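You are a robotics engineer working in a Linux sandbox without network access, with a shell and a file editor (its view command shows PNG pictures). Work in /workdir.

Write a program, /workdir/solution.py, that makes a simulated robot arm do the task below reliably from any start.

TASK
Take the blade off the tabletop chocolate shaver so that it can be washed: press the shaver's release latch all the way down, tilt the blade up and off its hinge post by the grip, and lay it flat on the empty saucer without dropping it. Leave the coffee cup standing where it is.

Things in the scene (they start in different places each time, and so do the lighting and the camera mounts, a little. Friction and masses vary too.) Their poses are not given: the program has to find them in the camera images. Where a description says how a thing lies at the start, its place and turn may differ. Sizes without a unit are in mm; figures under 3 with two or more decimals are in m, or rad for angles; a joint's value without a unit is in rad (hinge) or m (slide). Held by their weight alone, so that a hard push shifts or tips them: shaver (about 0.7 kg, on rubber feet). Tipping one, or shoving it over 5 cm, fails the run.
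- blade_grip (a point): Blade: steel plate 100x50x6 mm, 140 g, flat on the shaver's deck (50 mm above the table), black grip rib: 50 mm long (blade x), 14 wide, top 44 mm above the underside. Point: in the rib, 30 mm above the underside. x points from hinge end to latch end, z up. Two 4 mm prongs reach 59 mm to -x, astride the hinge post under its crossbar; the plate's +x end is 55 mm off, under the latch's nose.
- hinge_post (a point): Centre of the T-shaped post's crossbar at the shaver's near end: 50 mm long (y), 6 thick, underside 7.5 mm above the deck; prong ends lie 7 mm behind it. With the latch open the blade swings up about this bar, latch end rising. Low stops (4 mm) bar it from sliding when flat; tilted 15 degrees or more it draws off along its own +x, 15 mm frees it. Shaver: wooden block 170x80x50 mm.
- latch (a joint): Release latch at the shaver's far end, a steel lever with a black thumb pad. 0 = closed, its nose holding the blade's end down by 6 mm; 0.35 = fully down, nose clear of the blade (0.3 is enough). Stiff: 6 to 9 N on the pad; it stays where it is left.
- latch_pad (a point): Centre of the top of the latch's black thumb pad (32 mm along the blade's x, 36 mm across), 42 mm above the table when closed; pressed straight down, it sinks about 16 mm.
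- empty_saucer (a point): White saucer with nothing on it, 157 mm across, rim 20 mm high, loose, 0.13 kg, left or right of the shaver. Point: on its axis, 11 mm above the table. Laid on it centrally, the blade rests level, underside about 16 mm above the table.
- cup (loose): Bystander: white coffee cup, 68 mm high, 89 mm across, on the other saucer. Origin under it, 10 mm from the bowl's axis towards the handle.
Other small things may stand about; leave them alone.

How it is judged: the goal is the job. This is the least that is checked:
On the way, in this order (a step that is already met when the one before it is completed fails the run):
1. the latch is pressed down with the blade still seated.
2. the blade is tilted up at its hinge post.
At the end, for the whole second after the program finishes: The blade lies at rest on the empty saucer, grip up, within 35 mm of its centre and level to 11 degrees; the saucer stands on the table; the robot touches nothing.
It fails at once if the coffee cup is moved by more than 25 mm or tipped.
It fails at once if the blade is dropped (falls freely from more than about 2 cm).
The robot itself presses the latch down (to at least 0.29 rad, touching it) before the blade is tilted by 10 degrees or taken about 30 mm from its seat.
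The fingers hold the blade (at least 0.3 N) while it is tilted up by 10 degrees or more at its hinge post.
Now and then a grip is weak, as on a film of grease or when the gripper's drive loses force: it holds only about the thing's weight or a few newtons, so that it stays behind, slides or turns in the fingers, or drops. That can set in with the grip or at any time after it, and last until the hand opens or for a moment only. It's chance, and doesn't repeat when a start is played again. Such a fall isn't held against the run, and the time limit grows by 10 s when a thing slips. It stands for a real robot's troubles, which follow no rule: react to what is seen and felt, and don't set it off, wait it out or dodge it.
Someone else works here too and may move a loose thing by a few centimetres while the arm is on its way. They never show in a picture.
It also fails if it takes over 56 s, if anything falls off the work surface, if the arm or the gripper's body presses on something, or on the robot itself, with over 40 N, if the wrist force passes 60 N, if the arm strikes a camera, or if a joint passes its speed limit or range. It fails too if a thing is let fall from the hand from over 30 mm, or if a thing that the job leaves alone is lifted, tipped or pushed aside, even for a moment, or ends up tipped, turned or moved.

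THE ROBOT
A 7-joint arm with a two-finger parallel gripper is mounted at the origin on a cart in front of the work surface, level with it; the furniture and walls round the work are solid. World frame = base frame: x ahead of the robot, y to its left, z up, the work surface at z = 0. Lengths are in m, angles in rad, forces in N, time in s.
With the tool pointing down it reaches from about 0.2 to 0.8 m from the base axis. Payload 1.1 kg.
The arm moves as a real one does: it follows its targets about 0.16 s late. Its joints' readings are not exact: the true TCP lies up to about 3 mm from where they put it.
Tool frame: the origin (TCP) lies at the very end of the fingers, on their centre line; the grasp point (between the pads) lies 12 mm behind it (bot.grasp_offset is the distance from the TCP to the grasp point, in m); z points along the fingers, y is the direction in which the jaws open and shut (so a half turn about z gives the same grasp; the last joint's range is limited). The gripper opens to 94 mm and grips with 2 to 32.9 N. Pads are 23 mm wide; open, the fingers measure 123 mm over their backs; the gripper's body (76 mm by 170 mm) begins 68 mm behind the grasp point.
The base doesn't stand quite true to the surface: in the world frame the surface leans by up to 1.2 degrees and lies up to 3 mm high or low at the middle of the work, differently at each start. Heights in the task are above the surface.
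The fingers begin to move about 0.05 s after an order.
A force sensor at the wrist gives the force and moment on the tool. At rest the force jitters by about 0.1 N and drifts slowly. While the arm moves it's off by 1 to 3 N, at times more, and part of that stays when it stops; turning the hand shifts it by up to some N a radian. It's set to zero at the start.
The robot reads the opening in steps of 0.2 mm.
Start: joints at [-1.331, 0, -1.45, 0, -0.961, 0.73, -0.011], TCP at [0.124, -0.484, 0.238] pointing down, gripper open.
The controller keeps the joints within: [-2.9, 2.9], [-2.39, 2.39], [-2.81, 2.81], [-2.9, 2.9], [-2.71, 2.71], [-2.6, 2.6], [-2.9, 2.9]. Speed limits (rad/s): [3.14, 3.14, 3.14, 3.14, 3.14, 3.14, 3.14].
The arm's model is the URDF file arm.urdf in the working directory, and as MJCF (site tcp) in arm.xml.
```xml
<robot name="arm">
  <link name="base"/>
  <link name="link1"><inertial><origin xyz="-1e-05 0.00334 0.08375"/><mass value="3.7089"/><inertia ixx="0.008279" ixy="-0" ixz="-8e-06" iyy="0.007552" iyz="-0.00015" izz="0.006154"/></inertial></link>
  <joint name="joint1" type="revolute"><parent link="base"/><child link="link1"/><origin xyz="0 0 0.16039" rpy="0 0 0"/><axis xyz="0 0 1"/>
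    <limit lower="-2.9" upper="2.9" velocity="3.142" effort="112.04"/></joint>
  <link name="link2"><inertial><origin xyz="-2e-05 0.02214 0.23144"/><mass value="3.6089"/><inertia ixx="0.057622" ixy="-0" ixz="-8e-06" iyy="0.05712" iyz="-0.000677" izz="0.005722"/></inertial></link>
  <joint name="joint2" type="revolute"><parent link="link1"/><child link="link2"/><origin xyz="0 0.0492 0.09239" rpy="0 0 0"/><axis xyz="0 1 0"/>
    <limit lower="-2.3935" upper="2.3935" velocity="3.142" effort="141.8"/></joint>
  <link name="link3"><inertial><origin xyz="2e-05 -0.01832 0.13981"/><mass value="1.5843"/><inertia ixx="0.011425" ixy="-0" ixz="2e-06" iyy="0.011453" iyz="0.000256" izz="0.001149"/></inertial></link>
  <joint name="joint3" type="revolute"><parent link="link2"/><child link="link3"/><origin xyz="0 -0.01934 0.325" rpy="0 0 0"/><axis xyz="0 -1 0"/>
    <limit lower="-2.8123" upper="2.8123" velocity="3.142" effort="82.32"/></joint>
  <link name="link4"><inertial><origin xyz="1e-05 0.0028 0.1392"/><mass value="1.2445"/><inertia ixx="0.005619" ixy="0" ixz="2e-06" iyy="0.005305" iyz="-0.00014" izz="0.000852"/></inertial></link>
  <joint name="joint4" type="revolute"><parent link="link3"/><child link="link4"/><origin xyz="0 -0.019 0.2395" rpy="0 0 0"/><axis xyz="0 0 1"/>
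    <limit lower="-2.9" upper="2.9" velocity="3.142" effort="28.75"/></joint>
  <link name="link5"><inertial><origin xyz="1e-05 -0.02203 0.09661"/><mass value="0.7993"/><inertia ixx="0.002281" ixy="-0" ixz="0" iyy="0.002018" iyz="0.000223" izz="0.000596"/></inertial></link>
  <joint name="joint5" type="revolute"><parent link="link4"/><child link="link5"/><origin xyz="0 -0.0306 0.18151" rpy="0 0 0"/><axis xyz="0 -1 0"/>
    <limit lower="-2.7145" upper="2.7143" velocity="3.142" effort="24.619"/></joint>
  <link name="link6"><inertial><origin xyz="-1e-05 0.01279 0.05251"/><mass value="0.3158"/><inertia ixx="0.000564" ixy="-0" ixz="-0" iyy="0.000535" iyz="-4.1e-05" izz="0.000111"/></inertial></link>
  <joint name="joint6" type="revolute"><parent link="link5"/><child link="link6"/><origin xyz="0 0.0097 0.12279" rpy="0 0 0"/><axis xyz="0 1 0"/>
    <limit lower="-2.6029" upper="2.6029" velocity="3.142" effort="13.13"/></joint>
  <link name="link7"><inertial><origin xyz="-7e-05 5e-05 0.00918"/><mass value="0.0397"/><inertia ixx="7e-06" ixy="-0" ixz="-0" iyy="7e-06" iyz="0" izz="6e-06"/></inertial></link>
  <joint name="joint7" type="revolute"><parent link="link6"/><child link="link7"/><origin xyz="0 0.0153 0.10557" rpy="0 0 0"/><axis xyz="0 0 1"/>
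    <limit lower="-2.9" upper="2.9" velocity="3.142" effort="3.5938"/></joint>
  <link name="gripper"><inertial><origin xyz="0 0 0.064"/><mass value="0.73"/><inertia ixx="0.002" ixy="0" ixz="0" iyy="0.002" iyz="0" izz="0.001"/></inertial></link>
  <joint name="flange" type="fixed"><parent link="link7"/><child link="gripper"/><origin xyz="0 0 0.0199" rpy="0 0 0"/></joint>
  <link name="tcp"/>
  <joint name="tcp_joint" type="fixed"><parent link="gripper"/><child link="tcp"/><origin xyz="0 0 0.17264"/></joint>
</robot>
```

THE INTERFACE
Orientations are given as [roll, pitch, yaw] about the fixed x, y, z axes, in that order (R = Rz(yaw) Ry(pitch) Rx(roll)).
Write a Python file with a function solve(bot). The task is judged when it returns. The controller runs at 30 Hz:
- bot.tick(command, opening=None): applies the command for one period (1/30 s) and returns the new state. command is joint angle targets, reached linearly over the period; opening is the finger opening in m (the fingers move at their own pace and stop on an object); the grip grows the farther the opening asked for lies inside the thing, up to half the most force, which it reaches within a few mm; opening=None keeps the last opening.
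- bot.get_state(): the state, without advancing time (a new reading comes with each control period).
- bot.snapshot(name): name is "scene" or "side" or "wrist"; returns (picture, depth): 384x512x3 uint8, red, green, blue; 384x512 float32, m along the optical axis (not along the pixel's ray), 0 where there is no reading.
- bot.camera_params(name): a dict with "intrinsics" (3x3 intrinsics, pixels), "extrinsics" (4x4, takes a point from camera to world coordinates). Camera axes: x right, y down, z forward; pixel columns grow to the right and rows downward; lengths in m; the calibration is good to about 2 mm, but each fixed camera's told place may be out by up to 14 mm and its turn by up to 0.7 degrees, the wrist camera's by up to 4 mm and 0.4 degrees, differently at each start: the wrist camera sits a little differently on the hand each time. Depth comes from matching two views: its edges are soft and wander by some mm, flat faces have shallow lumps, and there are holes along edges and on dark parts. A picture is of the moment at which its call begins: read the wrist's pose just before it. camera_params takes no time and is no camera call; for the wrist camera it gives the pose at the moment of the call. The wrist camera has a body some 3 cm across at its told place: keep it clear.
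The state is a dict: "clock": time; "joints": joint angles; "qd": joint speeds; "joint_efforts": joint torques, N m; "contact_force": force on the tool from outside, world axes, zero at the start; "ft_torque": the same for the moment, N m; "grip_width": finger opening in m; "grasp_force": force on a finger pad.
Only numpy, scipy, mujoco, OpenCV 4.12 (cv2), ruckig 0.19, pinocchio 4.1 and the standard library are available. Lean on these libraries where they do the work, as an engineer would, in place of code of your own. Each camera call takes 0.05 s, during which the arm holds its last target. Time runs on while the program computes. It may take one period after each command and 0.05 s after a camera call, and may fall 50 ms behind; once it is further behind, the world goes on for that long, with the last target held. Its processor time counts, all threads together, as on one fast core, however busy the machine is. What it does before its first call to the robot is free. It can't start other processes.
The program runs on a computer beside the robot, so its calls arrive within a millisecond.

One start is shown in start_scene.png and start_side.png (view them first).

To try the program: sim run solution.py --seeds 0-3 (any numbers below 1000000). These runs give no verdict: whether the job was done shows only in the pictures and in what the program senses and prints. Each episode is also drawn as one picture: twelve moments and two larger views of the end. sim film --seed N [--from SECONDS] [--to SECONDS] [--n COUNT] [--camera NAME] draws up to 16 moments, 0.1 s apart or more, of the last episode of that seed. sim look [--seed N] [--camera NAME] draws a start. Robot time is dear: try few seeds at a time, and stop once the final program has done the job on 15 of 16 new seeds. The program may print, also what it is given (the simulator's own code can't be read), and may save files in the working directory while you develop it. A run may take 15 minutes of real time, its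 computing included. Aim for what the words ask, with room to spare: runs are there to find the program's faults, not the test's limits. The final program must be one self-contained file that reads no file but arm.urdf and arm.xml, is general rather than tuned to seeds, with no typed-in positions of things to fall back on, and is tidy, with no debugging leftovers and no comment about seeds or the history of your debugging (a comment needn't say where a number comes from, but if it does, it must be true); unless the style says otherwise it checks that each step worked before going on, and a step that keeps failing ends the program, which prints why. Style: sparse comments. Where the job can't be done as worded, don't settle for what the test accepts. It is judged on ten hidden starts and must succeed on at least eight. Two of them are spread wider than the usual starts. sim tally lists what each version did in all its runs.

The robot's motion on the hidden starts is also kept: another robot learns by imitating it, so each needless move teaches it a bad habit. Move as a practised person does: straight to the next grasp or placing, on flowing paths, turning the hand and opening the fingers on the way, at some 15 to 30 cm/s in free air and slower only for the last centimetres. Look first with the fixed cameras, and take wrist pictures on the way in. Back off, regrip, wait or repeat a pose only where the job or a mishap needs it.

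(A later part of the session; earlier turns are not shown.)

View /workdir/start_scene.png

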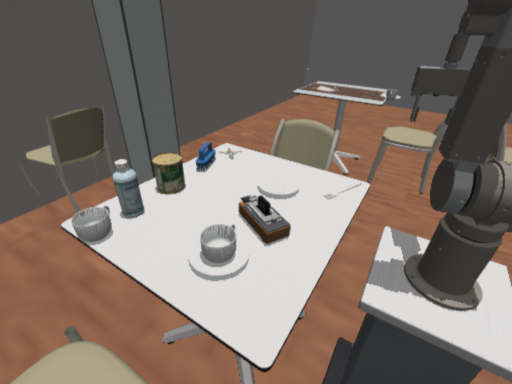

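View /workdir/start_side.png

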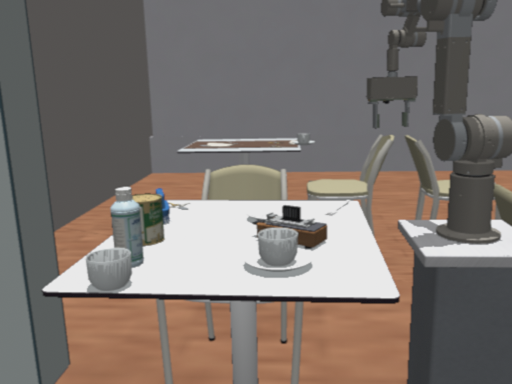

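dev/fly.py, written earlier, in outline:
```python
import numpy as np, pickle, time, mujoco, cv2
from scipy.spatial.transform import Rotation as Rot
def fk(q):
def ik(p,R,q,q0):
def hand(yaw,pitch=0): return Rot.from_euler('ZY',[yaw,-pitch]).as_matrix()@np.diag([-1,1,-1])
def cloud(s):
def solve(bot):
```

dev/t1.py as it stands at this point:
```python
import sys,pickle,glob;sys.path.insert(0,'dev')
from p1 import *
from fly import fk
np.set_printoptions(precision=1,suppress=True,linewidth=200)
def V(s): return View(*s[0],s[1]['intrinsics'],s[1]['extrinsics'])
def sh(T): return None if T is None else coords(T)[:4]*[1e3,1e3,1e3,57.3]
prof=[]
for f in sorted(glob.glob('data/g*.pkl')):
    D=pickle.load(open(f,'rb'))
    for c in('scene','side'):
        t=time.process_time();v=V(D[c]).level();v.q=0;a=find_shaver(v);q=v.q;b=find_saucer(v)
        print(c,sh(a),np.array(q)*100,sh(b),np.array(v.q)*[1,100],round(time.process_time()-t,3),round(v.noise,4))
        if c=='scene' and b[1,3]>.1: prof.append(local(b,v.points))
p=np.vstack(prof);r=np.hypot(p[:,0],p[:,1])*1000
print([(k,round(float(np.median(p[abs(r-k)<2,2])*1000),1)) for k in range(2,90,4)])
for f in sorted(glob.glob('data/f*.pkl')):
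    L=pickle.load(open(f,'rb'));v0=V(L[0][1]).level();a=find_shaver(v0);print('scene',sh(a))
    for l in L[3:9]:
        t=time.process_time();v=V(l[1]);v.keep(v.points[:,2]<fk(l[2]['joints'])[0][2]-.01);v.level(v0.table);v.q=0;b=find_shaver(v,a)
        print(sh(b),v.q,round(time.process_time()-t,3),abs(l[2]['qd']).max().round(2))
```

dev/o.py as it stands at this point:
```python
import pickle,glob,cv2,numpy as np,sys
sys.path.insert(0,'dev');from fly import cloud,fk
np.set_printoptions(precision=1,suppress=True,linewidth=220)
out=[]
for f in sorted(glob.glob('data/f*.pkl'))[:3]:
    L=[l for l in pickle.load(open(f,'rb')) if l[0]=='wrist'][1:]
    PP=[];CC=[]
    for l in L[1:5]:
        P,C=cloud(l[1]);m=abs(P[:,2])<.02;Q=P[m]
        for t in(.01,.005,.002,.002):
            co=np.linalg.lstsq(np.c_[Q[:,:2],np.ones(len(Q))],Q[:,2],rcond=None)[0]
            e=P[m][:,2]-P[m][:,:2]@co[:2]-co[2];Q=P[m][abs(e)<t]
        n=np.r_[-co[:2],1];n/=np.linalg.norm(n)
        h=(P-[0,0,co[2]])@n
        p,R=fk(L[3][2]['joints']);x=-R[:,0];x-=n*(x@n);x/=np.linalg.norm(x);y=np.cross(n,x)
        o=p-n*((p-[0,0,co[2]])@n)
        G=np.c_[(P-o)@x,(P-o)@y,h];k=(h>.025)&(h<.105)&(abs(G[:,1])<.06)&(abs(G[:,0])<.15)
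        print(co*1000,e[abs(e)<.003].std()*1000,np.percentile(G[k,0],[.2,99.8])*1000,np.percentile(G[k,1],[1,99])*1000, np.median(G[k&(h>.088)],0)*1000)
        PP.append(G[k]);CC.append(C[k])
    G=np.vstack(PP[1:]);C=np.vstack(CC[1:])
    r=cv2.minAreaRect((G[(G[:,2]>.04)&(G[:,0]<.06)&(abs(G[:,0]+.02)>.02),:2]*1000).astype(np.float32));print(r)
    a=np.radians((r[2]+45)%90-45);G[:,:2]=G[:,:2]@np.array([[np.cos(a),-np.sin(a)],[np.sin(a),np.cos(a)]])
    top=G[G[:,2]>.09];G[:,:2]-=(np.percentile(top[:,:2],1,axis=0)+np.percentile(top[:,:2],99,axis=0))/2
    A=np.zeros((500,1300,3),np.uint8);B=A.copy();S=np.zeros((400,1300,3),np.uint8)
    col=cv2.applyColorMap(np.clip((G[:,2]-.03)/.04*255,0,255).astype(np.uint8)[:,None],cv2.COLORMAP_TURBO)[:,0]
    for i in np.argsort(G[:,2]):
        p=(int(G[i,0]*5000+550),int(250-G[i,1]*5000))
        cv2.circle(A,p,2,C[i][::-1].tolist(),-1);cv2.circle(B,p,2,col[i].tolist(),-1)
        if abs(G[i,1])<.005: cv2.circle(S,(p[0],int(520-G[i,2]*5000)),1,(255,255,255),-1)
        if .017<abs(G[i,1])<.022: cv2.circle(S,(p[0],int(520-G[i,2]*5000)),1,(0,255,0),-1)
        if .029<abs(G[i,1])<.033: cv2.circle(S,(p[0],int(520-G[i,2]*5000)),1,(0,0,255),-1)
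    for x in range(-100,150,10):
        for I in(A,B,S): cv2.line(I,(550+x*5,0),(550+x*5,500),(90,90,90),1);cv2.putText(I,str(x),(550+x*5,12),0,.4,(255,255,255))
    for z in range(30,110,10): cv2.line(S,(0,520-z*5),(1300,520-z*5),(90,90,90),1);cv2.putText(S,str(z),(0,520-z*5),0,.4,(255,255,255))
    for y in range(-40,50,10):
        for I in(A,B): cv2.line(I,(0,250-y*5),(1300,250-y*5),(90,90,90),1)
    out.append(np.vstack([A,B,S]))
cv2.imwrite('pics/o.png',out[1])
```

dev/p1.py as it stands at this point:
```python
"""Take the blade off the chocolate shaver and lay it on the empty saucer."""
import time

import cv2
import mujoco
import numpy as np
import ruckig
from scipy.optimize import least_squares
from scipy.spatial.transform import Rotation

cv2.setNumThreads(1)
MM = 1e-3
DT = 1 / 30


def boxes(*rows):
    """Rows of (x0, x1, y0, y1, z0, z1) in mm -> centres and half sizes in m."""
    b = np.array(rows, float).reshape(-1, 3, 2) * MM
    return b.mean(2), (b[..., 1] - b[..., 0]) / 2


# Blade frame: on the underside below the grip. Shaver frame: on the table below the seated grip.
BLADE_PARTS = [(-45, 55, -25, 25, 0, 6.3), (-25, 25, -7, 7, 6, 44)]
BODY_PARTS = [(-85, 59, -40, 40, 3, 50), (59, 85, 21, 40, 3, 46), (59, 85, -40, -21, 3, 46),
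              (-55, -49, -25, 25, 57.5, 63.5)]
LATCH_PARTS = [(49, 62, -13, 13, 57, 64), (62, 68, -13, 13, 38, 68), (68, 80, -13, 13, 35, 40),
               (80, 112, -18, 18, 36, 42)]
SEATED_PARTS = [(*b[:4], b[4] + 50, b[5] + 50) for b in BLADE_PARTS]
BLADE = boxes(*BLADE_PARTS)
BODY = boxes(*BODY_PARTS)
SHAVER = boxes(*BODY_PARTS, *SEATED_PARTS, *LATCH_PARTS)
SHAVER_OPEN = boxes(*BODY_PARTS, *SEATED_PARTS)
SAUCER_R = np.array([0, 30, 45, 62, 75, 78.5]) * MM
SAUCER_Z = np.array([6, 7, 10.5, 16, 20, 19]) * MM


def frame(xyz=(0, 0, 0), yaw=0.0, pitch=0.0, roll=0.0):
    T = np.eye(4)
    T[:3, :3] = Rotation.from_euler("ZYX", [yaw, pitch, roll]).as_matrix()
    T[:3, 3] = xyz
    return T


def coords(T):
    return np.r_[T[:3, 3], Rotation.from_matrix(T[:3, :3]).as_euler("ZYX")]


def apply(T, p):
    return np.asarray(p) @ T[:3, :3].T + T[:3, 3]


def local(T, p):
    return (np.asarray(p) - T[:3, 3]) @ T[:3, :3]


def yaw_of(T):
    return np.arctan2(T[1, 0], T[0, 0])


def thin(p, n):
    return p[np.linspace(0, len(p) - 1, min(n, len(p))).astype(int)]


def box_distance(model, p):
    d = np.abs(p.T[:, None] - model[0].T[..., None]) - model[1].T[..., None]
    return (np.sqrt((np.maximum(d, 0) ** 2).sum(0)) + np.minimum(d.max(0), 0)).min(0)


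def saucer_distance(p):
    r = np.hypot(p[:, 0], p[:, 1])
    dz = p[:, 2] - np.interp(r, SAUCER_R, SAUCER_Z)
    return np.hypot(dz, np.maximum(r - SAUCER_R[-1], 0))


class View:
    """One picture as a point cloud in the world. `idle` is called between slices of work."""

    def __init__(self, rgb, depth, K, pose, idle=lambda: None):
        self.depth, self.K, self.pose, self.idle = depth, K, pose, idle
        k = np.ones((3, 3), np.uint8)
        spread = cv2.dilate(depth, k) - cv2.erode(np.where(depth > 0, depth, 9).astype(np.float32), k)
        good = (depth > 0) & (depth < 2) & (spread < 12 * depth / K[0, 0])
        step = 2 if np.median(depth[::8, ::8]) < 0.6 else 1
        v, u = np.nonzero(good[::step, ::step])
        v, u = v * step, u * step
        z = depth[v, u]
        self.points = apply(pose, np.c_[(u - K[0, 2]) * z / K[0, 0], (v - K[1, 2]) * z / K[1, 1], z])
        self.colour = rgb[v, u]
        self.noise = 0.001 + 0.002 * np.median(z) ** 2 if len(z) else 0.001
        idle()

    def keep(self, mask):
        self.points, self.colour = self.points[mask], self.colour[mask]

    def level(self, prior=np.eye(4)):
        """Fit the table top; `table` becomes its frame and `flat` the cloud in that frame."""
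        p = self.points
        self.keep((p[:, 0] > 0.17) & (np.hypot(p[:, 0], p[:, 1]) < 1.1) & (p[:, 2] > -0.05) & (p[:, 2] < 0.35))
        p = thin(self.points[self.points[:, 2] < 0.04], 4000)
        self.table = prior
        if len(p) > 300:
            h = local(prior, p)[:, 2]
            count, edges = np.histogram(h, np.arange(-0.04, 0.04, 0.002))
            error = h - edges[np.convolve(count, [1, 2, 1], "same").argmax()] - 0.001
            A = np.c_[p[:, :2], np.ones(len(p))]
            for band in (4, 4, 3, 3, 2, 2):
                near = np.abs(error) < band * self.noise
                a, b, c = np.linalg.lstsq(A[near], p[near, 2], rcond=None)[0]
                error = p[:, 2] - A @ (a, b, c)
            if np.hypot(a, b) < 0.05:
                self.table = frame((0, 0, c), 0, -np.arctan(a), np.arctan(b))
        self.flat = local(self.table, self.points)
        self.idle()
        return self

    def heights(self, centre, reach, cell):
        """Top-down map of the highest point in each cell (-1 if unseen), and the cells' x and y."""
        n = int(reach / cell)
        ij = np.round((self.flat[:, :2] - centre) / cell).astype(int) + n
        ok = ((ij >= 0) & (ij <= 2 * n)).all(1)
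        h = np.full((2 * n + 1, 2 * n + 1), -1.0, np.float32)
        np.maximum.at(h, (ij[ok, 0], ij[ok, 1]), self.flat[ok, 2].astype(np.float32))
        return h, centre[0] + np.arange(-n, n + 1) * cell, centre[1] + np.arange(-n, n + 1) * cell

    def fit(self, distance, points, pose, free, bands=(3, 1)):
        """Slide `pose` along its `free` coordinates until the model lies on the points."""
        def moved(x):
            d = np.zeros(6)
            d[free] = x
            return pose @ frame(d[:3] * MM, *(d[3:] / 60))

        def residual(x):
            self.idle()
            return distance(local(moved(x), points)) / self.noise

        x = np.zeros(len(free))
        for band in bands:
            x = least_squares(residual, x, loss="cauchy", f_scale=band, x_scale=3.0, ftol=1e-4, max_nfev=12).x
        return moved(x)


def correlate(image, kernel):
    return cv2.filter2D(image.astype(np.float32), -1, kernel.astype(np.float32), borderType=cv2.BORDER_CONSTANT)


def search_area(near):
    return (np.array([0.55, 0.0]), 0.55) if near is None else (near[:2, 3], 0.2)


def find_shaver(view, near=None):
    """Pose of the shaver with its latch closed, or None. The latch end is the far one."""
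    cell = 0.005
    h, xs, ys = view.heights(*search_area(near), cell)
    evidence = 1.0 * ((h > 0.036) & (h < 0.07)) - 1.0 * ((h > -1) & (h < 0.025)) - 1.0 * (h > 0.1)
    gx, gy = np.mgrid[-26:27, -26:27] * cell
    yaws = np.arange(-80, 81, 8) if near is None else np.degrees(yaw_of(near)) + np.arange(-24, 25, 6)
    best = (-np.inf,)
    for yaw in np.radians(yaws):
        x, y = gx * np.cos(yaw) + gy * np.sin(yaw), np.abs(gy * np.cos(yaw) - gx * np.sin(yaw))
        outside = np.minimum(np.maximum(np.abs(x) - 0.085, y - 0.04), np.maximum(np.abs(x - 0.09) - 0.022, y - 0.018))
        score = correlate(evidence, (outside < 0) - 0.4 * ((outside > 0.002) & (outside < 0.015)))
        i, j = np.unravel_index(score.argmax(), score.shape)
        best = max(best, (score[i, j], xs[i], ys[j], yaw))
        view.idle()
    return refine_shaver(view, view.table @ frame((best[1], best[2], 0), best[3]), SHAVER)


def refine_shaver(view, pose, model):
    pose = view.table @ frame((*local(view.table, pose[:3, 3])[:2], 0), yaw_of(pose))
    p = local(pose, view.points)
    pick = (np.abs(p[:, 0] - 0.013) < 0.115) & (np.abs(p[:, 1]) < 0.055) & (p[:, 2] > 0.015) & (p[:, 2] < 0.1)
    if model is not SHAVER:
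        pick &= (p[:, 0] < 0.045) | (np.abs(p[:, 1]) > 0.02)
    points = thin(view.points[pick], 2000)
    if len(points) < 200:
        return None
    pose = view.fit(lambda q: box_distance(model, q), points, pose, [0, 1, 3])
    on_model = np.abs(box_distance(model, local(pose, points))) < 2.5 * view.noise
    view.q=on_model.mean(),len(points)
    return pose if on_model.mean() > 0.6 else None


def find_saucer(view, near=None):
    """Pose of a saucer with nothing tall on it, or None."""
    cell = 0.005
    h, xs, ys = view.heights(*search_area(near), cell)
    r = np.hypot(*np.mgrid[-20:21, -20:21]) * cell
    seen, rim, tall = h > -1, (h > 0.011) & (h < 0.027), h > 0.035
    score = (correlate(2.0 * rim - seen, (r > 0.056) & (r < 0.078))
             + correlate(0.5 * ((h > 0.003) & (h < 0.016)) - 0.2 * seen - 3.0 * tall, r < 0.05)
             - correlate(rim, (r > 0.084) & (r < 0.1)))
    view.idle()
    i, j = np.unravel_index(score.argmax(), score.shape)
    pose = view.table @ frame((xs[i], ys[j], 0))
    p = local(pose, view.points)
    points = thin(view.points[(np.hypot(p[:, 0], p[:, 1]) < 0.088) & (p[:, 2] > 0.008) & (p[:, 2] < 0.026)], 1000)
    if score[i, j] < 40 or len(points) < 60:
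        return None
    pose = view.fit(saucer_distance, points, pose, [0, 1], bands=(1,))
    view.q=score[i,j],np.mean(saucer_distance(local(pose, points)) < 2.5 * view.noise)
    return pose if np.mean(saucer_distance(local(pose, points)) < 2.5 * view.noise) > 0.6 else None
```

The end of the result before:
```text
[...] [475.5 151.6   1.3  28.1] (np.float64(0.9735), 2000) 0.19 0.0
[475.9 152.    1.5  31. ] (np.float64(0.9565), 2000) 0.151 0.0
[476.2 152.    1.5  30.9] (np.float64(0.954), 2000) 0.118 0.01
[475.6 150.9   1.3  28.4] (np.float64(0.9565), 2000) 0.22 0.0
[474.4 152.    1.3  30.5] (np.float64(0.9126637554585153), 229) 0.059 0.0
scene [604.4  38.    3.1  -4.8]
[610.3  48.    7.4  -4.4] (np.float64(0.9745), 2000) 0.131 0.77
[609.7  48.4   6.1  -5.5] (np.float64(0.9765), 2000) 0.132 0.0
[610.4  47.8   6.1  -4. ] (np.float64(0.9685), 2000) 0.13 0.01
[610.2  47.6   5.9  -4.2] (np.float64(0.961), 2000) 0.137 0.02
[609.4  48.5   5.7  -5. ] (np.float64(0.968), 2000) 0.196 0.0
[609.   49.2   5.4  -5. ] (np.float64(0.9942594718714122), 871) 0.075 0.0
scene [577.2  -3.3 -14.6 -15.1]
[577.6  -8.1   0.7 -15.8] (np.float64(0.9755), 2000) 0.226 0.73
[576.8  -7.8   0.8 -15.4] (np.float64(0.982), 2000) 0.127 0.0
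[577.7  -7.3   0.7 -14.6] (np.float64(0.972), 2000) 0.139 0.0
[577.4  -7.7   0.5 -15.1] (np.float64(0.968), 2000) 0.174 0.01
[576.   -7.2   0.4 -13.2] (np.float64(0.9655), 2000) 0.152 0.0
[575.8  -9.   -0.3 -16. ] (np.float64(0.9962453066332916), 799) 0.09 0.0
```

```bash
cd /workdir; sed -i 's/ftol=1e-4, max_nfev=12/ftol=1e-8, max_nfev=100/' dev/p1.py; OMP_NUM_THREADS=1 python dev/t1.py | tail -21
cat > dev/t2.py <<'E'
import sys,pickle,glob;sys.path.insert(0,'dev')
from p1 import *
from fly import fk
def V(s): return View(*s[0],s[1]['intrinsics'],s[1]['extrinsics'])
f=sorted(glob.glob('data/f*.pkl'))[0]
L=pickle.load(open(f,'rb'));v0=V(L[0][1]).level();a=find_shaver(v0);ims=[]
for l in L[3:7]:
    v=V(l[1]);v.keep(v.points[:,2]<fk(l[2]['joints'])[0][2]-.01);v.level(v0.table);b=find_shaver(v,a)
    G=local(b,v.points);A=np.zeros((500,1000,3),np.uint8)
    col=cv2.applyColorMap(np.clip((G[:,2]-.03)/.04*255,0,255).astype(np.uint8)[:,None],cv2.COLORMAP_TURBO)[:,0]
    P=lambda x,y:(int(x*4500+430),int(250-y*4500))
    for i in np.argsort(G[:,2]): cv2.circle(A,P(*G[i,:2]),2,col[i].tolist(),-1)
    for c,h in zip(*SHAVER): cv2.rectangle(A,P(*(c-h)[:2]),P(*(c+h)[:2]),(255,255,255),1)
    ims.append(A)
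cv2.imwrite('pics/o.png',np.vstack([np.hstack(ims[:2]),np.hstack(ims[2:])]))
E
python dev/t2.py
```

View /workdir/pics/o.png

```text
scene [486.9 147.3  -7.6  30.1]
[476.6 153.3   2.   29.6] (np.float64(0.9765), 2000) 0.205 0.9
[475.5 151.6   1.3  28.1] (np.float64(0.974), 2000) 0.247 0.0
[476.  152.    1.5  31. ] (np.float64(0.9565), 2000) 0.275 0.0
[476.2 152.    1.5  30.9] (np.float64(0.954), 2000) 0.162 0.01
[475.6 151.    1.3  28.3] (np.float64(0.9565), 2000) 0.327 0.0
[474.4 152.    1.3  30.5] (np.float64(0.9126637554585153), 229) 0.05 0.0
scene [604.4  38.    3.1  -4.8]
[610.3  48.    7.4  -4.4] (np.float64(0.9745), 2000) 0.176 0.77
[609.7  48.4   6.1  -5.5] (np.float64(0.9765), 2000) 0.167 0.0
[610.4  47.8   6.1  -4. ] (np.float64(0.9685), 2000) 0.145 0.01
[610.3  47.5   5.9  -4.2] (np.float64(0.961), 2000) 0.226 0.02
[609.4  48.5   5.7  -5.1] (np.float64(0.9675), 2000) 0.236 0.0
[609.   49.2   5.4  -5. ] (np.float64(0.9942594718714122), 871) 0.088 0.0
scene [577.2  -3.3 -14.6 -15.1]
[577.6  -8.1   0.7 -15.8] (np.float64(0.9755), 2000) 0.3 0.73
[576.8  -7.8   0.8 -15.4] (np.float64(0.982), 2000) 0.165 0.0
[577.7  -7.3   0.7 -14.6] (np.float64(0.972), 2000) 0.169 0.0
[577.4  -7.7   0.5 -15.1] (np.float64(0.968), 2000) 0.244 0.01
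[576.   -7.2   0.4 -13.2] (np.float64(0.9655), 2000) 0.199 0.0
[575.8  -9.   -0.3 -16. ] (np.float64(0.9962453066332916), 799) 0.091 0.0
```

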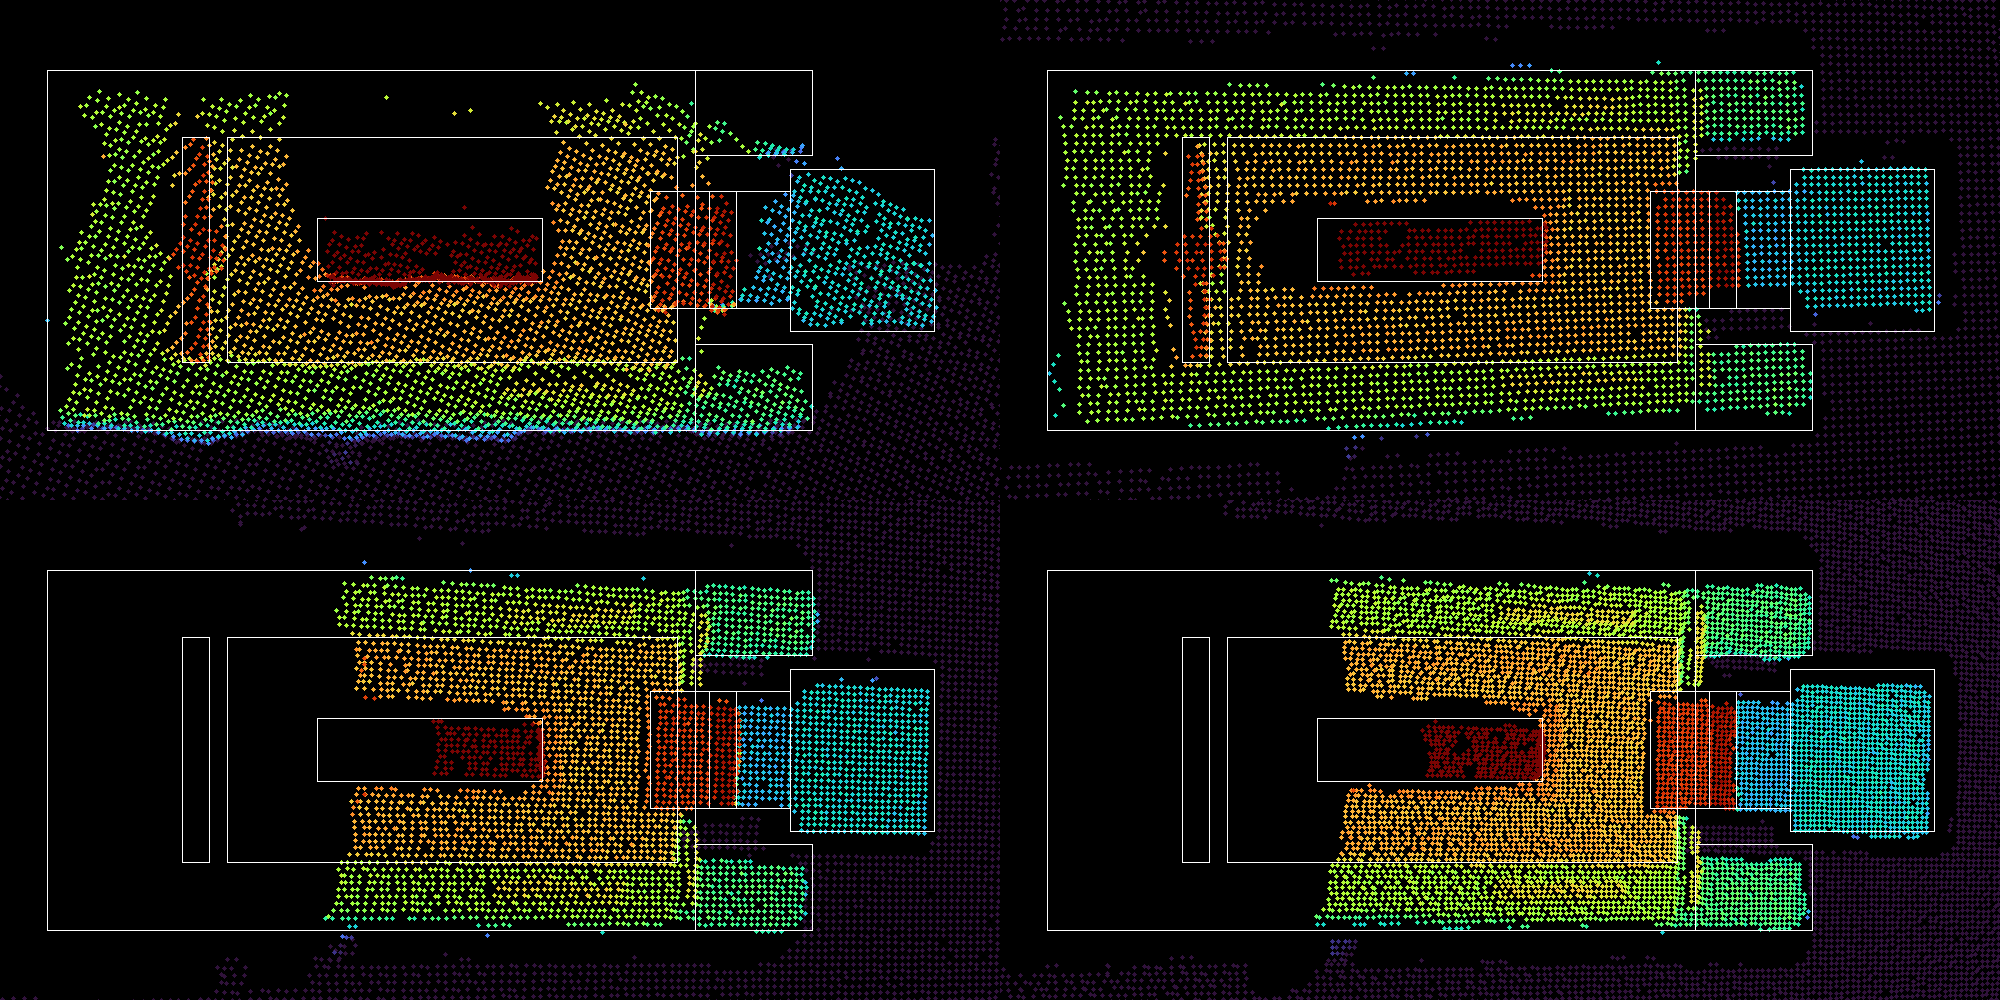

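```bash
cd /workdir; cat > solution.py <<'E'
"""Take the blade off the chocolate shaver and lay it on the empty saucer."""
import time

import cv2
import mujoco
import numpy as np
import ruckig
from scipy.optimize import least_squares
from scipy.spatial.transform import Rotation
from scipy.special import expit

cv2.setNumThreads(1)
MM = 1e-3
DT = 1 / 30


def boxes(*rows):
    """Rows of (x0, x1, y0, y1, z0, z1) in mm -> centres and half sizes in m."""
    b = np.array(rows, float).reshape(-1, 3, 2) * MM
    return b.mean(2), (b[..., 1] - b[..., 0]) / 2


# Blade frame: on the underside below the grip. Shaver frame: on the table below the seated grip.
BLADE_PARTS = [(-45, 55, -25, 25, 0, 6.3), (-25, 25, -7, 7, 6, 44)]
SEATED_PARTS = [(*b[:4], b[4] + 50, b[5] + 50) for b in BLADE_PARTS]
BODY_PARTS = [(-85, 59, -40, 40, 3, 50), (59, 85, 21, 40, 3, 46), (59, 85, -40, -21, 3, 46),
              (-55, -49, -25, 25, 57.5, 63.5)]
LATCH_PARTS = [(49, 62, -13, 13, 57, 64), (62, 68, -13, 13, 38, 68), (68, 80, -13, 13, 35, 40),
               (80, 112, -18, 18, 36, 42)]
BLADE = boxes(*BLADE_PARTS)
BODY = boxes(*BODY_PARTS)
SHAVER = boxes(*BODY_PARTS, *SEATED_PARTS, *LATCH_PARTS)
SHAVER_OPEN = boxes(*BODY_PARTS, *SEATED_PARTS)
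DECK, PLATE, RIB_TOP, RIB_WIDTH = 0.050, 0.0063, 0.044, 0.014
PAD_X, PAD_TOP, PAD_TRAVEL = 0.099, 0.042, 0.016
POST_X, PRONG_X = -0.052, -0.059
SAUCER_R = np.array([0, 26, 38, 54, 62, 70, 76, 78.5]) * MM
SAUCER_Z = np.array([4.6, 4.8, 7.8, 11.4, 14.8, 17.7, 19.5, 19]) * MM
REST_HEIGHT = 0.016

# Hand frame: at the TCP, z up along the fingers, x towards the wrist camera.
TOOL = np.diag([-1.0, 1, -1, 1])
HAND_BULK = boxes((-38, 38, -85, 85, 80, 190), (30, 100, -22, 22, 98, 175))
FINGER_FACE_X, BRACKET_Z = 0.0105, 0.1019
GRIP_HEIGHT = 0.028
OPEN, SHUT = 0.05, 0.0

FAST, SLOW = 0.28, 0.03
TILT = np.radians(17)


class Failure(Exception):
    pass


class Slip(Exception):
    pass


def frame(xyz=(0, 0, 0), yaw=0.0, pitch=0.0, roll=0.0):
    T = np.eye(4)
    T[:3, :3] = Rotation.from_euler("ZYX", [yaw, pitch, roll]).as_matrix()
    T[:3, 3] = xyz
    return T


def shift(x=0.0, y=0.0, z=0.0):
    return frame((x, y, z))


def coords(T):
    return np.r_[T[:3, 3], Rotation.from_matrix(T[:3, :3]).as_euler("ZYX")]


def apply(T, p):
    return np.asarray(p) @ T[:3, :3].T + T[:3, 3]


def local(T, p):
    return (np.asarray(p) - T[:3, 3]) @ T[:3, :3]


def yaw_of(T):
    return np.arctan2(T[1, 0], T[0, 0])


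def lean(A, B):
    return np.arccos(min(1.0, A[:3, 2] @ B[:3, 2]))


def thin(p, n):
    return p[np.linspace(0, len(p) - 1, min(n, len(p))).astype(int)]


def box_distance(model, p):
    d = np.abs(p.T[:, None] - model[0].T[..., None]) - model[1].T[..., None]
    return (np.sqrt((np.maximum(d, 0) ** 2).sum(0)) + np.minimum(d.max(0), 0)).min(0)


def saucer_distance(p):
    r = np.hypot(p[:, 0], p[:, 1])
    return np.hypot(p[:, 2] - np.interp(r, SAUCER_R, SAUCER_Z), np.maximum(r - SAUCER_R[-1], 0))


def back_project(depth, K, v, u):
    z = depth[v, u]
    return np.c_[(u - K[0, 2]) * z / K[0, 0], (v - K[1, 2]) * z / K[1, 1], z]


def correlate(image, kernel):
    return cv2.filter2D(image.astype(np.float32), -1, kernel.astype(np.float32), borderType=cv2.BORDER_CONSTANT)


class View:
    """One picture as a point cloud. `idle` is called between slices of work to keep the arm moving."""

    def __init__(self, rgb, depth, K, camera, table, idle, hand=None):
        self.idle, self.hand = idle, hand
        k = np.ones((3, 3), np.uint8)
        spread = cv2.dilate(depth, k) - cv2.erode(np.where(depth > 0, depth, np.float32(9)), k)
        good = (depth > 0) & (depth < 2) & (spread < 12 * depth / K[0, 0])
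        step = 1 if hand is None else 2
        v, u = (step * i for i in np.nonzero(good[::step, ::step]))
        p = apply(camera, back_project(depth, K, v, u))
        keep = (p[:, 0] > 0.17) & (np.hypot(p[:, 0], p[:, 1]) < 1.1) & (p[:, 2] > -0.05) & (p[:, 2] < 0.35)
        if hand is not None:
            q = local(hand, p)
            keep &= (q[:, 2] < -0.003) | ((q[:, 0] > 0.015) & (q[:, 2] < 0.05))
        if keep.sum() < 100:
            raise Failure("a camera shows nothing of the work surface")
        self.points, self.brightness = p[keep], rgb[v[keep], u[keep]].max(1)
        self.noise = 0.001 + 0.002 * np.median(depth[v[keep], u[keep]]) ** 2
        idle()
        self.table = self.fit_table(table)
        self.flat = local(self.table, self.points)
        idle()

    def fit_table(self, prior):
        p = thin(self.points[self.points[:, 2] < 0.04], 4000)
        if len(p) < 500:
            return prior
        h = local(prior, p)[:, 2]
        count, edges = np.histogram(h, np.arange(-0.04, 0.04, 0.002))
        error = h - edges[np.convolve(count, [1, 2, 1], "same").argmax()] - 0.001
        A = np.c_[p[:, :2], np.ones(len(p))]
        for band in (4, 4, 3, 3, 2, 2):
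            near = np.abs(error) < band * self.noise
            a, b, c = np.linalg.lstsq(A[near], p[near, 2], rcond=None)[0]
            error = p[:, 2] - A @ (a, b, c)
        return frame((0, 0, c), 0, -np.arctan(a), np.arctan(b)) if np.hypot(a, b) < 0.045 else prior

    def heights(self, near, cell):
        """Top-down map of each cell's highest point (-1 if unseen), and the cells' x and y."""
        centre, reach = ((0.55, 0.0), 0.55) if near is None else (near[:2, 3], 0.2)
        n = int(reach / cell)
        ij = np.round((self.flat[:, :2] - centre) / cell).astype(int) + n
        ok = ((ij >= 0) & (ij <= 2 * n)).all(1)
        h = np.full((2 * n + 1, 2 * n + 1), -1.0, np.float32)
        np.maximum.at(h, (ij[ok, 0], ij[ok, 1]), self.flat[ok, 2].astype(np.float32))
        axis = np.arange(-n, n + 1) * cell
        return h, centre[0] + axis, centre[1] + axis

    def fit(self, distance, points, pose, free, bands=(3, 1)):
        """Move `pose` along its `free` coordinates onto the points; also gives the share that fits."""
        def moved(x):
            d = np.zeros(6)
            d[free] = x
            return pose @ frame(d[:3] * MM, *np.radians(d[3:]))

        def residual(x):
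            self.idle()
            return distance(local(moved(x), points)) / self.noise

        x = np.zeros(len(free))
        for band in bands:
            x = least_squares(residual, x, loss="cauchy", f_scale=band, x_scale=3.0, ftol=1e-3, max_nfev=12).x
        return moved(x), np.mean(np.abs(residual(x)) < 2.5)

    def find_shaver(self, near=None):
        """Pose of the shaver, or None. The latch end is the one away from the robot."""
        cell = 0.005
        h, xs, ys = self.heights(near, cell)
        evidence = 1.0 * ((h > 0.036) & (h < 0.07)) - ((h > -1) & (h < 0.025)) - (h > 0.1)
        gx, gy = np.mgrid[-26:27, -26:27] * cell
        yaws = np.arange(-80, 81, 8) if near is None else np.degrees(yaw_of(near)) + np.arange(-21, 22, 7)
        best = (-np.inf,)
        for yaw in np.radians(yaws):
            x, y = gx * np.cos(yaw) + gy * np.sin(yaw), np.abs(gy * np.cos(yaw) - gx * np.sin(yaw))
            outside = np.minimum(np.maximum(np.abs(x) - 0.085, y - 0.04),
                                 np.maximum(np.abs(x - 0.09) - 0.022, y - 0.018))
            score = correlate(evidence, (outside < 0) - 0.4 * ((outside > 0.002) & (outside < 0.015)))
            i, j = np.unravel_index(score.argmax(), score.shape)
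            best = max(best, (score[i, j], xs[i], ys[j], yaw))
            self.idle()
        return self.refine_shaver(self.table @ frame((best[1], best[2], 0), best[3]))

    def refine_shaver(self, pose, model=SHAVER):
        pose = self.table @ frame((*local(self.table, pose[:3, 3])[:2], 0), yaw_of(pose))
        x, y, z = local(pose, self.points).T
        pick = (np.abs(x - 0.013) < 0.115) & (np.abs(y) < 0.055) & (z > 0.015) & (z < 0.1)
        if model is not SHAVER:
            pick &= (x < 0.045) | (np.abs(y) > 0.02)
        if pick.sum() < 200:
            return None
        pose, share = self.fit(lambda p: box_distance(model, p), thin(self.points[pick], 1500), pose, [0, 1, 3])
        if share < 0.8:
            return None
        return pose if self.hand is None else self.square_up(pose @ shift(z=DECK)) @ shift(z=-DECK)

    def square_up(self, blade):
        """Sharpen a blade pose sideways and in yaw on the steps at the plate's long edges."""
        def step(p):
            return np.clip(p[:, 2], 0, PLATE) - PLATE * expit((0.025 - np.abs(p[:, 1])) / 0.0007)

        x, y, z = local(blade, self.points).T
        pick = (np.abs(x - 0.005) < 0.045) & (np.abs(np.abs(y) - 0.0245) < 0.004) & (np.abs(z - 0.003) < 0.007)
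        if min((pick & (y > 0)).sum(), (pick & (y < 0)).sum()) < 40 or np.ptp(x[pick]) < 0.035:
            return blade
        return self.fit(step, thin(self.points[pick], 1500), blade, [1, 3], bands=(2,))[0]

    def latch_angle(self, shaver):
        x, y, z = local(shaver, self.points).T
        pad = (x > 0.088) & (x < 0.106) & (np.abs(y) < 0.013) & (z > 0.012) & (z < 0.05)
        return -np.arctan(np.polyfit(x[pad], z[pad], 1)[0]) if pad.sum() > 30 else None

    def find_saucer(self, near=None, ignore=None):
        """Pose of a saucer with nothing tall on it (but for the blade at `ignore`), or None."""
        cell = 0.005
        h, xs, ys = self.heights(near, cell)
        if ignore is not None:
            at = local(self.table, ignore[:3, 3])
            h[np.hypot(xs[:, None] - at[0], ys - at[1]) < 0.066] = -1
        r = np.hypot(*np.mgrid[-20:21, -20:21]) * cell
        seen, rim, tall = h > -1, (h > 0.011) & (h < 0.027), h > 0.035
        score = (correlate(2.0 * rim - seen, (r > 0.056) & (r < 0.078))
                 + correlate(0.5 * ((h > 0.003) & (h < 0.016)) - 0.2 * seen - 3.0 * tall, r < 0.05)
                 - correlate(rim, (r > 0.084) & (r < 0.1)))
        self.idle()
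        i, j = np.unravel_index(score.argmax(), score.shape)
        pose = self.table @ shift(xs[i], ys[j])
        x, y, z = local(pose, self.points).T
        pick = (np.hypot(x, y) < 0.088) & (z > 0.008) & (z < 0.026)
        if ignore is not None:
            pick &= box_distance(BLADE, local(ignore, self.points)) > 0.005
        if score[i, j] < 40 or pick.sum() < 60:
            return None
        pose, share = self.fit(saucer_distance, thin(self.points[pick], 1000), pose, [0, 1], bands=(1,))
        return pose if share > 0.6 else None

    def refine_blade(self, pose, free, points=None):
        points = self.points if points is None else points
        for reach in (0.009, 0.004):
            near = points[np.abs(points - pose[:3, 3]).max(1) < 0.08]
            p = local(pose, near)
            near = near[(box_distance(BLADE, p) < reach) & (p[:, 2] > PLATE - reach)]
            if len(near) < 150:
                return None
            pose, share = self.fit(lambda q: box_distance(BLADE, q), thin(near, 700), pose, free, bands=(1.5,))
        return pose if share > 0.8 else None

    def held_blade(self, expected):
        """Pose of the blade between the fingers, from the part ahead of them, or None."""
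        x, y, z = local(expected, self.points).T
        plate = (x > 0.026) & (x < 0.046) & (np.abs(np.abs(y) - 0.016) < 0.005) & (np.abs(z + 0.005) < 0.035)
        if plate.sum() < 60:
            return None
        slope, height = np.polyfit(x[plate], z[plate] - PLATE, 1)
        return self.refine_blade(expected @ frame((0, 0, height), 0, -np.arctan(slope)), [0, 2, 4])


class Arm:
    """Moves the hand along overlapping jerk-limited strokes, so that corners are rounded."""

    def __init__(self, bot):
        self.model = mujoco.MjModel.from_xml_path("arm.xml")
        self.data = mujoco.MjData(self.model)
        self.bot = bot
        self.state = bot.get_state()
        self.q = np.array(self.state["joints"])
        self.posture = self.q.copy()
        self.base = coords(self.forward(self.q))
        self.strokes = []
        self.t = 0.0
        self.opening = None
        self.holding = False
        self.force = np.array(self.state["contact_force"])
        self.ticked = time.process_time()

    def forward(self, q):
        self.data.qpos[:] = q
        mujoco.mj_kinematics(self.model, self.data)
        T = np.eye(4)
        T[:3, :3], T[:3, 3] = self.data.site_xmat[0].reshape(3, 3), self.data.site_xpos[0]
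        return T @ TOOL

    def inverse(self, goal):
        q, J = self.q.copy(), np.zeros((6, 7))
        for i in range(4):
            T = self.forward(q)
            error = np.r_[goal[:3, 3] - T[:3, 3], Rotation.from_matrix(goal[:3, :3] @ T[:3, :3].T).as_rotvec()]
            mujoco.mj_comPos(self.model, self.data)
            mujoco.mj_jacSite(self.model, self.data, J[:3], J[3:], 0)
            Ji = J.T @ np.linalg.inv(J @ J.T + 1e-4 * np.eye(6))
            q += Ji @ error
            if i == 0:
                q += (np.eye(7) - Ji @ J) @ (0.05 * (self.posture - q) * [0, 0, 0, 1, 1, 1, 0])
        if np.linalg.norm(error[:3]) > 0.005:
            raise Failure("the hand's goal is out of reach")
        step = np.clip(q, *(self.model.jnt_range.T * 0.98)) - self.q
        return self.q + step / max(1.0, np.abs(step).max() / (2.4 * DT))

    def hand(self):
        return self.forward(self.state["joints"])

    def at(self, t):
        c = self.base.copy()
        for start, profile, path in self.strokes:
            c += path(profile.at_time(min(t - start, profile.duration))[0][0])
        return c

    def goal(self):
        c = self.at(np.inf)
        return frame(c[:3], *c[3:])

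    def left(self):
        return max([start + profile.duration - self.t for start, profile, _ in self.strokes], default=0.0)

    def stroke(self, path, speed, accel=0.8):
        """Add the displacement path(s), s from 0 to 1, to whatever motion is under way."""
        d = path(1.0)
        length = max(np.linalg.norm(d[:3]), 0.2 * np.linalg.norm(d[3:]), 1e-4)
        ask, profile = ruckig.InputParameter(1), ruckig.Trajectory(1)
        ask.target_position = [1.0]
        ask.max_velocity, ask.max_acceleration, ask.max_jerk = [speed / length], [accel / length], [6 * accel / length]
        ruckig.Ruckig(1).calculate(ask, profile)
        self.strokes.append((self.t, profile, path))

    def go(self, pose, speed=FAST, accel=0.8):
        d = coords(pose) - self.at(np.inf)
        self.stroke(lambda s: s * d, speed, accel)

    def follow(self, curve, speed):
        first = coords(curve(0.0))
        self.stroke(lambda s: coords(curve(s)) - first, speed)

    def halt(self, pose=None):
        self.base = self.at(self.t) if pose is None else coords(pose)
        self.strokes = []

    def tick(self):
        self.t += DT
        c = self.at(self.t)
        if self.left() <= 0:
            self.halt()
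        self.q = self.inverse(frame(c[:3], *c[3:]))
        self.state = self.bot.tick(self.q, self.opening)
        self.ticked = time.process_time()
        self.force += 0.6 * (self.state["contact_force"] - self.force)
        if self.holding and self.state["grip_width"] < RIB_WIDTH - 0.004:
            raise Slip("the blade left the fingers")

    def idle(self):
        if self.strokes and time.process_time() - self.ticked > 0.022:
            self.tick()

    def run(self, left=0.0, stop=lambda: False):
        """Move until `left` seconds of the motion remain; True if `stop` ended it first."""
        while self.left() > left:
            self.tick()
            if stop():
                return True
        return False

    def wait(self, seconds, stop=lambda: False):
        for _ in range(round(seconds / DT)):
            self.tick()
            if stop():
                return True
        return False

    def pushed_up(self, newtons):
        rest = self.force[2]
        return lambda: self.force[2] - rest > newtons


class Job:
    def __init__(self, bot):
        self.bot, self.arm = bot, Arm(bot)
        self.grip = shift(z=GRIP_HEIGHT - bot.grasp_offset)
        self.table = np.eye(4)
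        self.mount_error = np.eye(4)
        self.shaver = self.saucer = self.tall = None

    def calibrate_wrist(self):
        """Find the wrist camera's offset from where it sees the open fingertips and its bracket."""
        hand, told = self.arm.hand(), self.bot.camera_params("wrist")
        depth = self.bot.snapshot("wrist")[1]
        v, u = np.nonzero((depth > 0) & (depth < 0.18))
        p = local(hand, apply(told["extrinsics"], back_project(depth, told["intrinsics"], v, u)))
        bracket = p[depth[v, u] < 0.07]
        tips = [p[(p[:, 2] < 0.025) & (p[:, 1] * side > 0.03)] for side in (1, -1)]
        if min(map(len, (bracket, *tips))) < 100:
            return
        edge = bracket[bracket[:, 0] > np.percentile(bracket[:, 0], 99) - 0.01]
        self.mount_error = shift(FINGER_FACE_X - np.mean([np.percentile(t[:, 0], 90) for t in tips]),
                                 -np.mean([np.median(t[:, 1]) for t in tips]),
                                 BRACKET_Z - np.median(edge[:, 2]))

    def look(self, name="wrist"):
        self.arm.state = self.bot.get_state()
        told, hand = self.bot.camera_params(name), self.arm.hand()
        rgb, depth = self.bot.snapshot(name)
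        self.arm.ticked = time.process_time() - 1
        if name != "wrist":
            return View(rgb, depth, told["intrinsics"], told["extrinsics"], self.table, self.arm.idle)
        self.arm.idle()
        camera = hand @ self.mount_error @ np.linalg.solve(hand, told["extrinsics"])
        return View(rgb, depth, told["intrinsics"], camera, self.table, self.arm.idle, hand)

    def survey(self):
        for name in ("scene", "side", "scene"):
            view = self.look(name)
            if self.tall is None:
                self.table, self.tall = view.table, view.points[(view.flat[:, 2] > 0.03) & (view.flat[:, 0] > 0.25)]
            self.shaver = view.find_shaver() if self.shaver is None else self.shaver
            self.saucer = view.find_saucer() if self.saucer is None else self.saucer
            if self.shaver is not None and self.saucer is not None:
                self.tall = thin(self.tall[box_distance(SHAVER, local(self.shaver, self.tall)) > 0.03], 3000)
                return
        raise Failure(f"the fixed cameras don't show the {'shaver' if self.shaver is None else 'empty saucer'}")

    def roomy_turn(self, pose):
        """The least turn about the vertical that keeps the hand's bulk clear of tall things."""
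        turns = np.radians([0, 20, -20, 40, -40, 60, -60, 90, -90])
        near = self.tall[np.linalg.norm(self.tall - pose[:3, 3], axis=1) < 0.3]
        room = []
        for turn in turns:
            gaps = np.sort(box_distance(HAND_BULK, local(pose @ frame(yaw=turn), near)))
            room.append(gaps[3] if len(gaps) > 3 else 1.0)
            if room[-1] > 0.03:
                break
        return turns[np.argmax(room)]

    def update_shaver(self, pose):
        if pose is not None:
            self.shaver, self.table = pose, pose
        return pose is not None

    def press_latch(self):
        arm = self.arm
        turn = self.roomy_turn(self.shaver @ shift(PAD_X, 0, PAD_TOP - PAD_TRAVEL))

        def over_pad(height):
            return self.shaver @ frame((PAD_X + 0.004 * abs(np.sin(2 * turn)), 0, PAD_TOP + height), turn)

        arm.opening = SHUT
        arm.go(over_pad(0.115))
        arm.run(0.6)
        self.update_shaver(self.look().find_shaver(self.shaver))
        arm.go(over_pad(0.115))
        arm.run(0.3)
        arm.go(over_pad(0.008), 0.16)
        arm.run(0.7)
        if not self.update_shaver(self.look().find_shaver(self.shaver)):
            raise Failure("the wrist camera doesn't show the shaver")
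        arm.go(over_pad(0.008))
        arm.run(0.15)
        bottomed = arm.pushed_up(15)
        arm.go(over_pad(-PAD_TRAVEL - 0.006), 0.02)
        arm.run(stop=bottomed) or arm.wait(0.2, bottomed)
        arm.halt(arm.hand())
        arm.go(over_pad(0.07), 0.2)
        arm.run(0.35)
        arm.opening = OPEN
        arm.go(self.shaver @ shift(0, 0, DECK + RIB_TOP + 0.015), 0.2)
        arm.run(0.2)
        view = self.look()
        self.update_shaver(view.refine_shaver(self.shaver, SHAVER_OPEN))
        print("latch", view.latch_angle(self.shaver))

    def take_hold(self, blade):
        arm = self.arm
        arm.go(blade @ self.grip, 0.12)
        arm.run(0.1)
        arm.opening = SHUT
        arm.wait(1.0)
        arm.holding = True

    def unhinge(self, blade):
        arm = self.arm

        def tilted(angle):
            return blade @ frame((PRONG_X, 0, 0), 0, -angle) @ shift(-PRONG_X) @ self.grip

        arm.follow(lambda s: tilted(s * TILT), 0.06)
        arm.run(0.15)
        arm.go(tilted(TILT) @ shift(0.022), 0.06)
        arm.run(0.2)

    def lay_down(self):
        arm = self.arm
        here = arm.goal()
        yaw = yaw_of(here)
        def over(h):
            return self.saucer @ frame((0, 0, REST_HEIGHT + h), yaw - yaw_of(self.saucer)) @ self.grip
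        arm.go(self.shaver @ shift(0.02, 0, 0.085) @ self.grip, 0.15)
        arm.run(0.3)
        arm.go(over(0.069), 0.22)
        arm.run(0.35)
        view = self.look()
        held = view.held_blade(view.hand @ np.linalg.inv(self.grip))
        print("held", coords(np.linalg.solve(view.hand, held)))
        s = view.find_saucer(self.saucer)
        print("saucer", coords(self.saucer), coords(s))
        self.saucer = s
        arm.go(over(0.008), 0.15)
        arm.run(0.15)
        touched = arm.pushed_up(4)
        arm.go(over(-0.005), 0.015)
        arm.run(stop=touched) or arm.wait(0.2, touched)
        arm.halt(arm.hand())
        arm.holding = False
        arm.opening = OPEN
        arm.wait(0.3)
        arm.go(over(0.08), 0.2)
        arm.run()
        self.look()

    def run(self):
        self.calibrate_wrist()
        self.survey()
        self.press_latch()
        blade = self.shaver @ shift(z=DECK)
        self.take_hold(blade)
        self.unhinge(blade)
        self.lay_down()


def solve(bot):
    try:
        Job(bot).run()
    except (Failure, Slip) as reason:
        print("Stopped:", reason)
E
cat > dev/harness.py <<'E'

import pickle as _pk, traceback as _tb
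_solve=solve
class _Bot:
    def __init__(s,b): s.b=b;s.log=[];s.pics=[];s.grasp_offset=b.grasp_offset;s.t0=None;s.done=False
    def tick(s,q,o=None):
        o=_inject(s,o)
        st=s.b.tick(q,o);s.log.append((np.array(q),o,st));return st
    def get_state(s): return s.b.get_state()
    def camera_params(s,n): return s.b.camera_params(n)
    def snapshot(s,n):
        c=s.b.camera_params(n);st=s.b.get_state();r=s.b.snapshot(n);s.pics.append((n,(r,c),st));return r
def _inject(s,o): return o
#INJECT
def solve(bot):
    np.set_printoptions(precision=4,suppress=True,linewidth=200)
    b=_Bot(bot)
    try: _solve(b)
    except Exception: print(_tb.format_exc())
    tag=int(abs(b.pics[1][1][1]['extrinsics'][0,3])*1e6)
    print('tag',tag);_pk.dump((b.log,b.pics),open(f'/workdir/data/r{tag}.pkl','wb'))
E
cat > dev/go.sh <<'E'
#!/bin/bash
cd /workdir; cat solution.py dev/harness.py $2 > dev/trial.py; sim run dev/trial.py --seeds $1
E
chmod +x dev/go.sh
cat > dev/lg.py <<'E'
import sys,pickle;sys.path.insert(0,'dev');import numpy as np
from fly import fk
np.set_printoptions(precision=1,suppress=True,linewidth=200,floatmode='fixed')
log,pics=pickle.load(open(f'data/r{sys.argv[1]}.pkl','rb'))
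a,b=map(float,sys.argv[2:4]);k=int(sys.argv[4]) if len(sys.argv)>4 else 1
print([(p[0],round(p[2]['clock'],2)) for p in pics])
pp=None
for i,(q,o,s) in enumerate(log):
    p,R=fk(s['joints']);v=0 if pp is None else np.linalg.norm(p-pp[0])/(s['clock']-pp[1]);pp=p,s['clock']
    if a<=s['clock']<=b and i%k==0: print(f"{s['clock']:.2f}",p*1000,(fk(q)[0]-p)*1000,f"v{v*1000:4.0f} tilt {np.degrees(np.arcsin(-R[2,0])):.1f}",s['contact_force'],s['ft_torque']*100,f"w{s['grip_width']*1000:.1f} g{s['grasp_force']:.1f}")
E
dev/go.sh 0
```

```text
seed 0: ran (16.34 s, 0.09 s of it while the program computed)
  peaks (forces smoothed over 0.04 s; joint_speed as a share of its limit): {'wrist_N': 19.24, 'joint_speed': 0.29}
  printed:
    latch 0.35458897671338196
    held [-0.0031 -0.     -0.0163 -0.      0.073   0.    ]
    saucer [0.4709 0.2436 0.0082 0.     0.0077 0.0198] [ 0.4778  0.2521  0.0073 -0.      0.0024  0.0197]
    tag 180691
seed 0 drawn, picture: /workdir/pics/film_17_0.png
1 run
```

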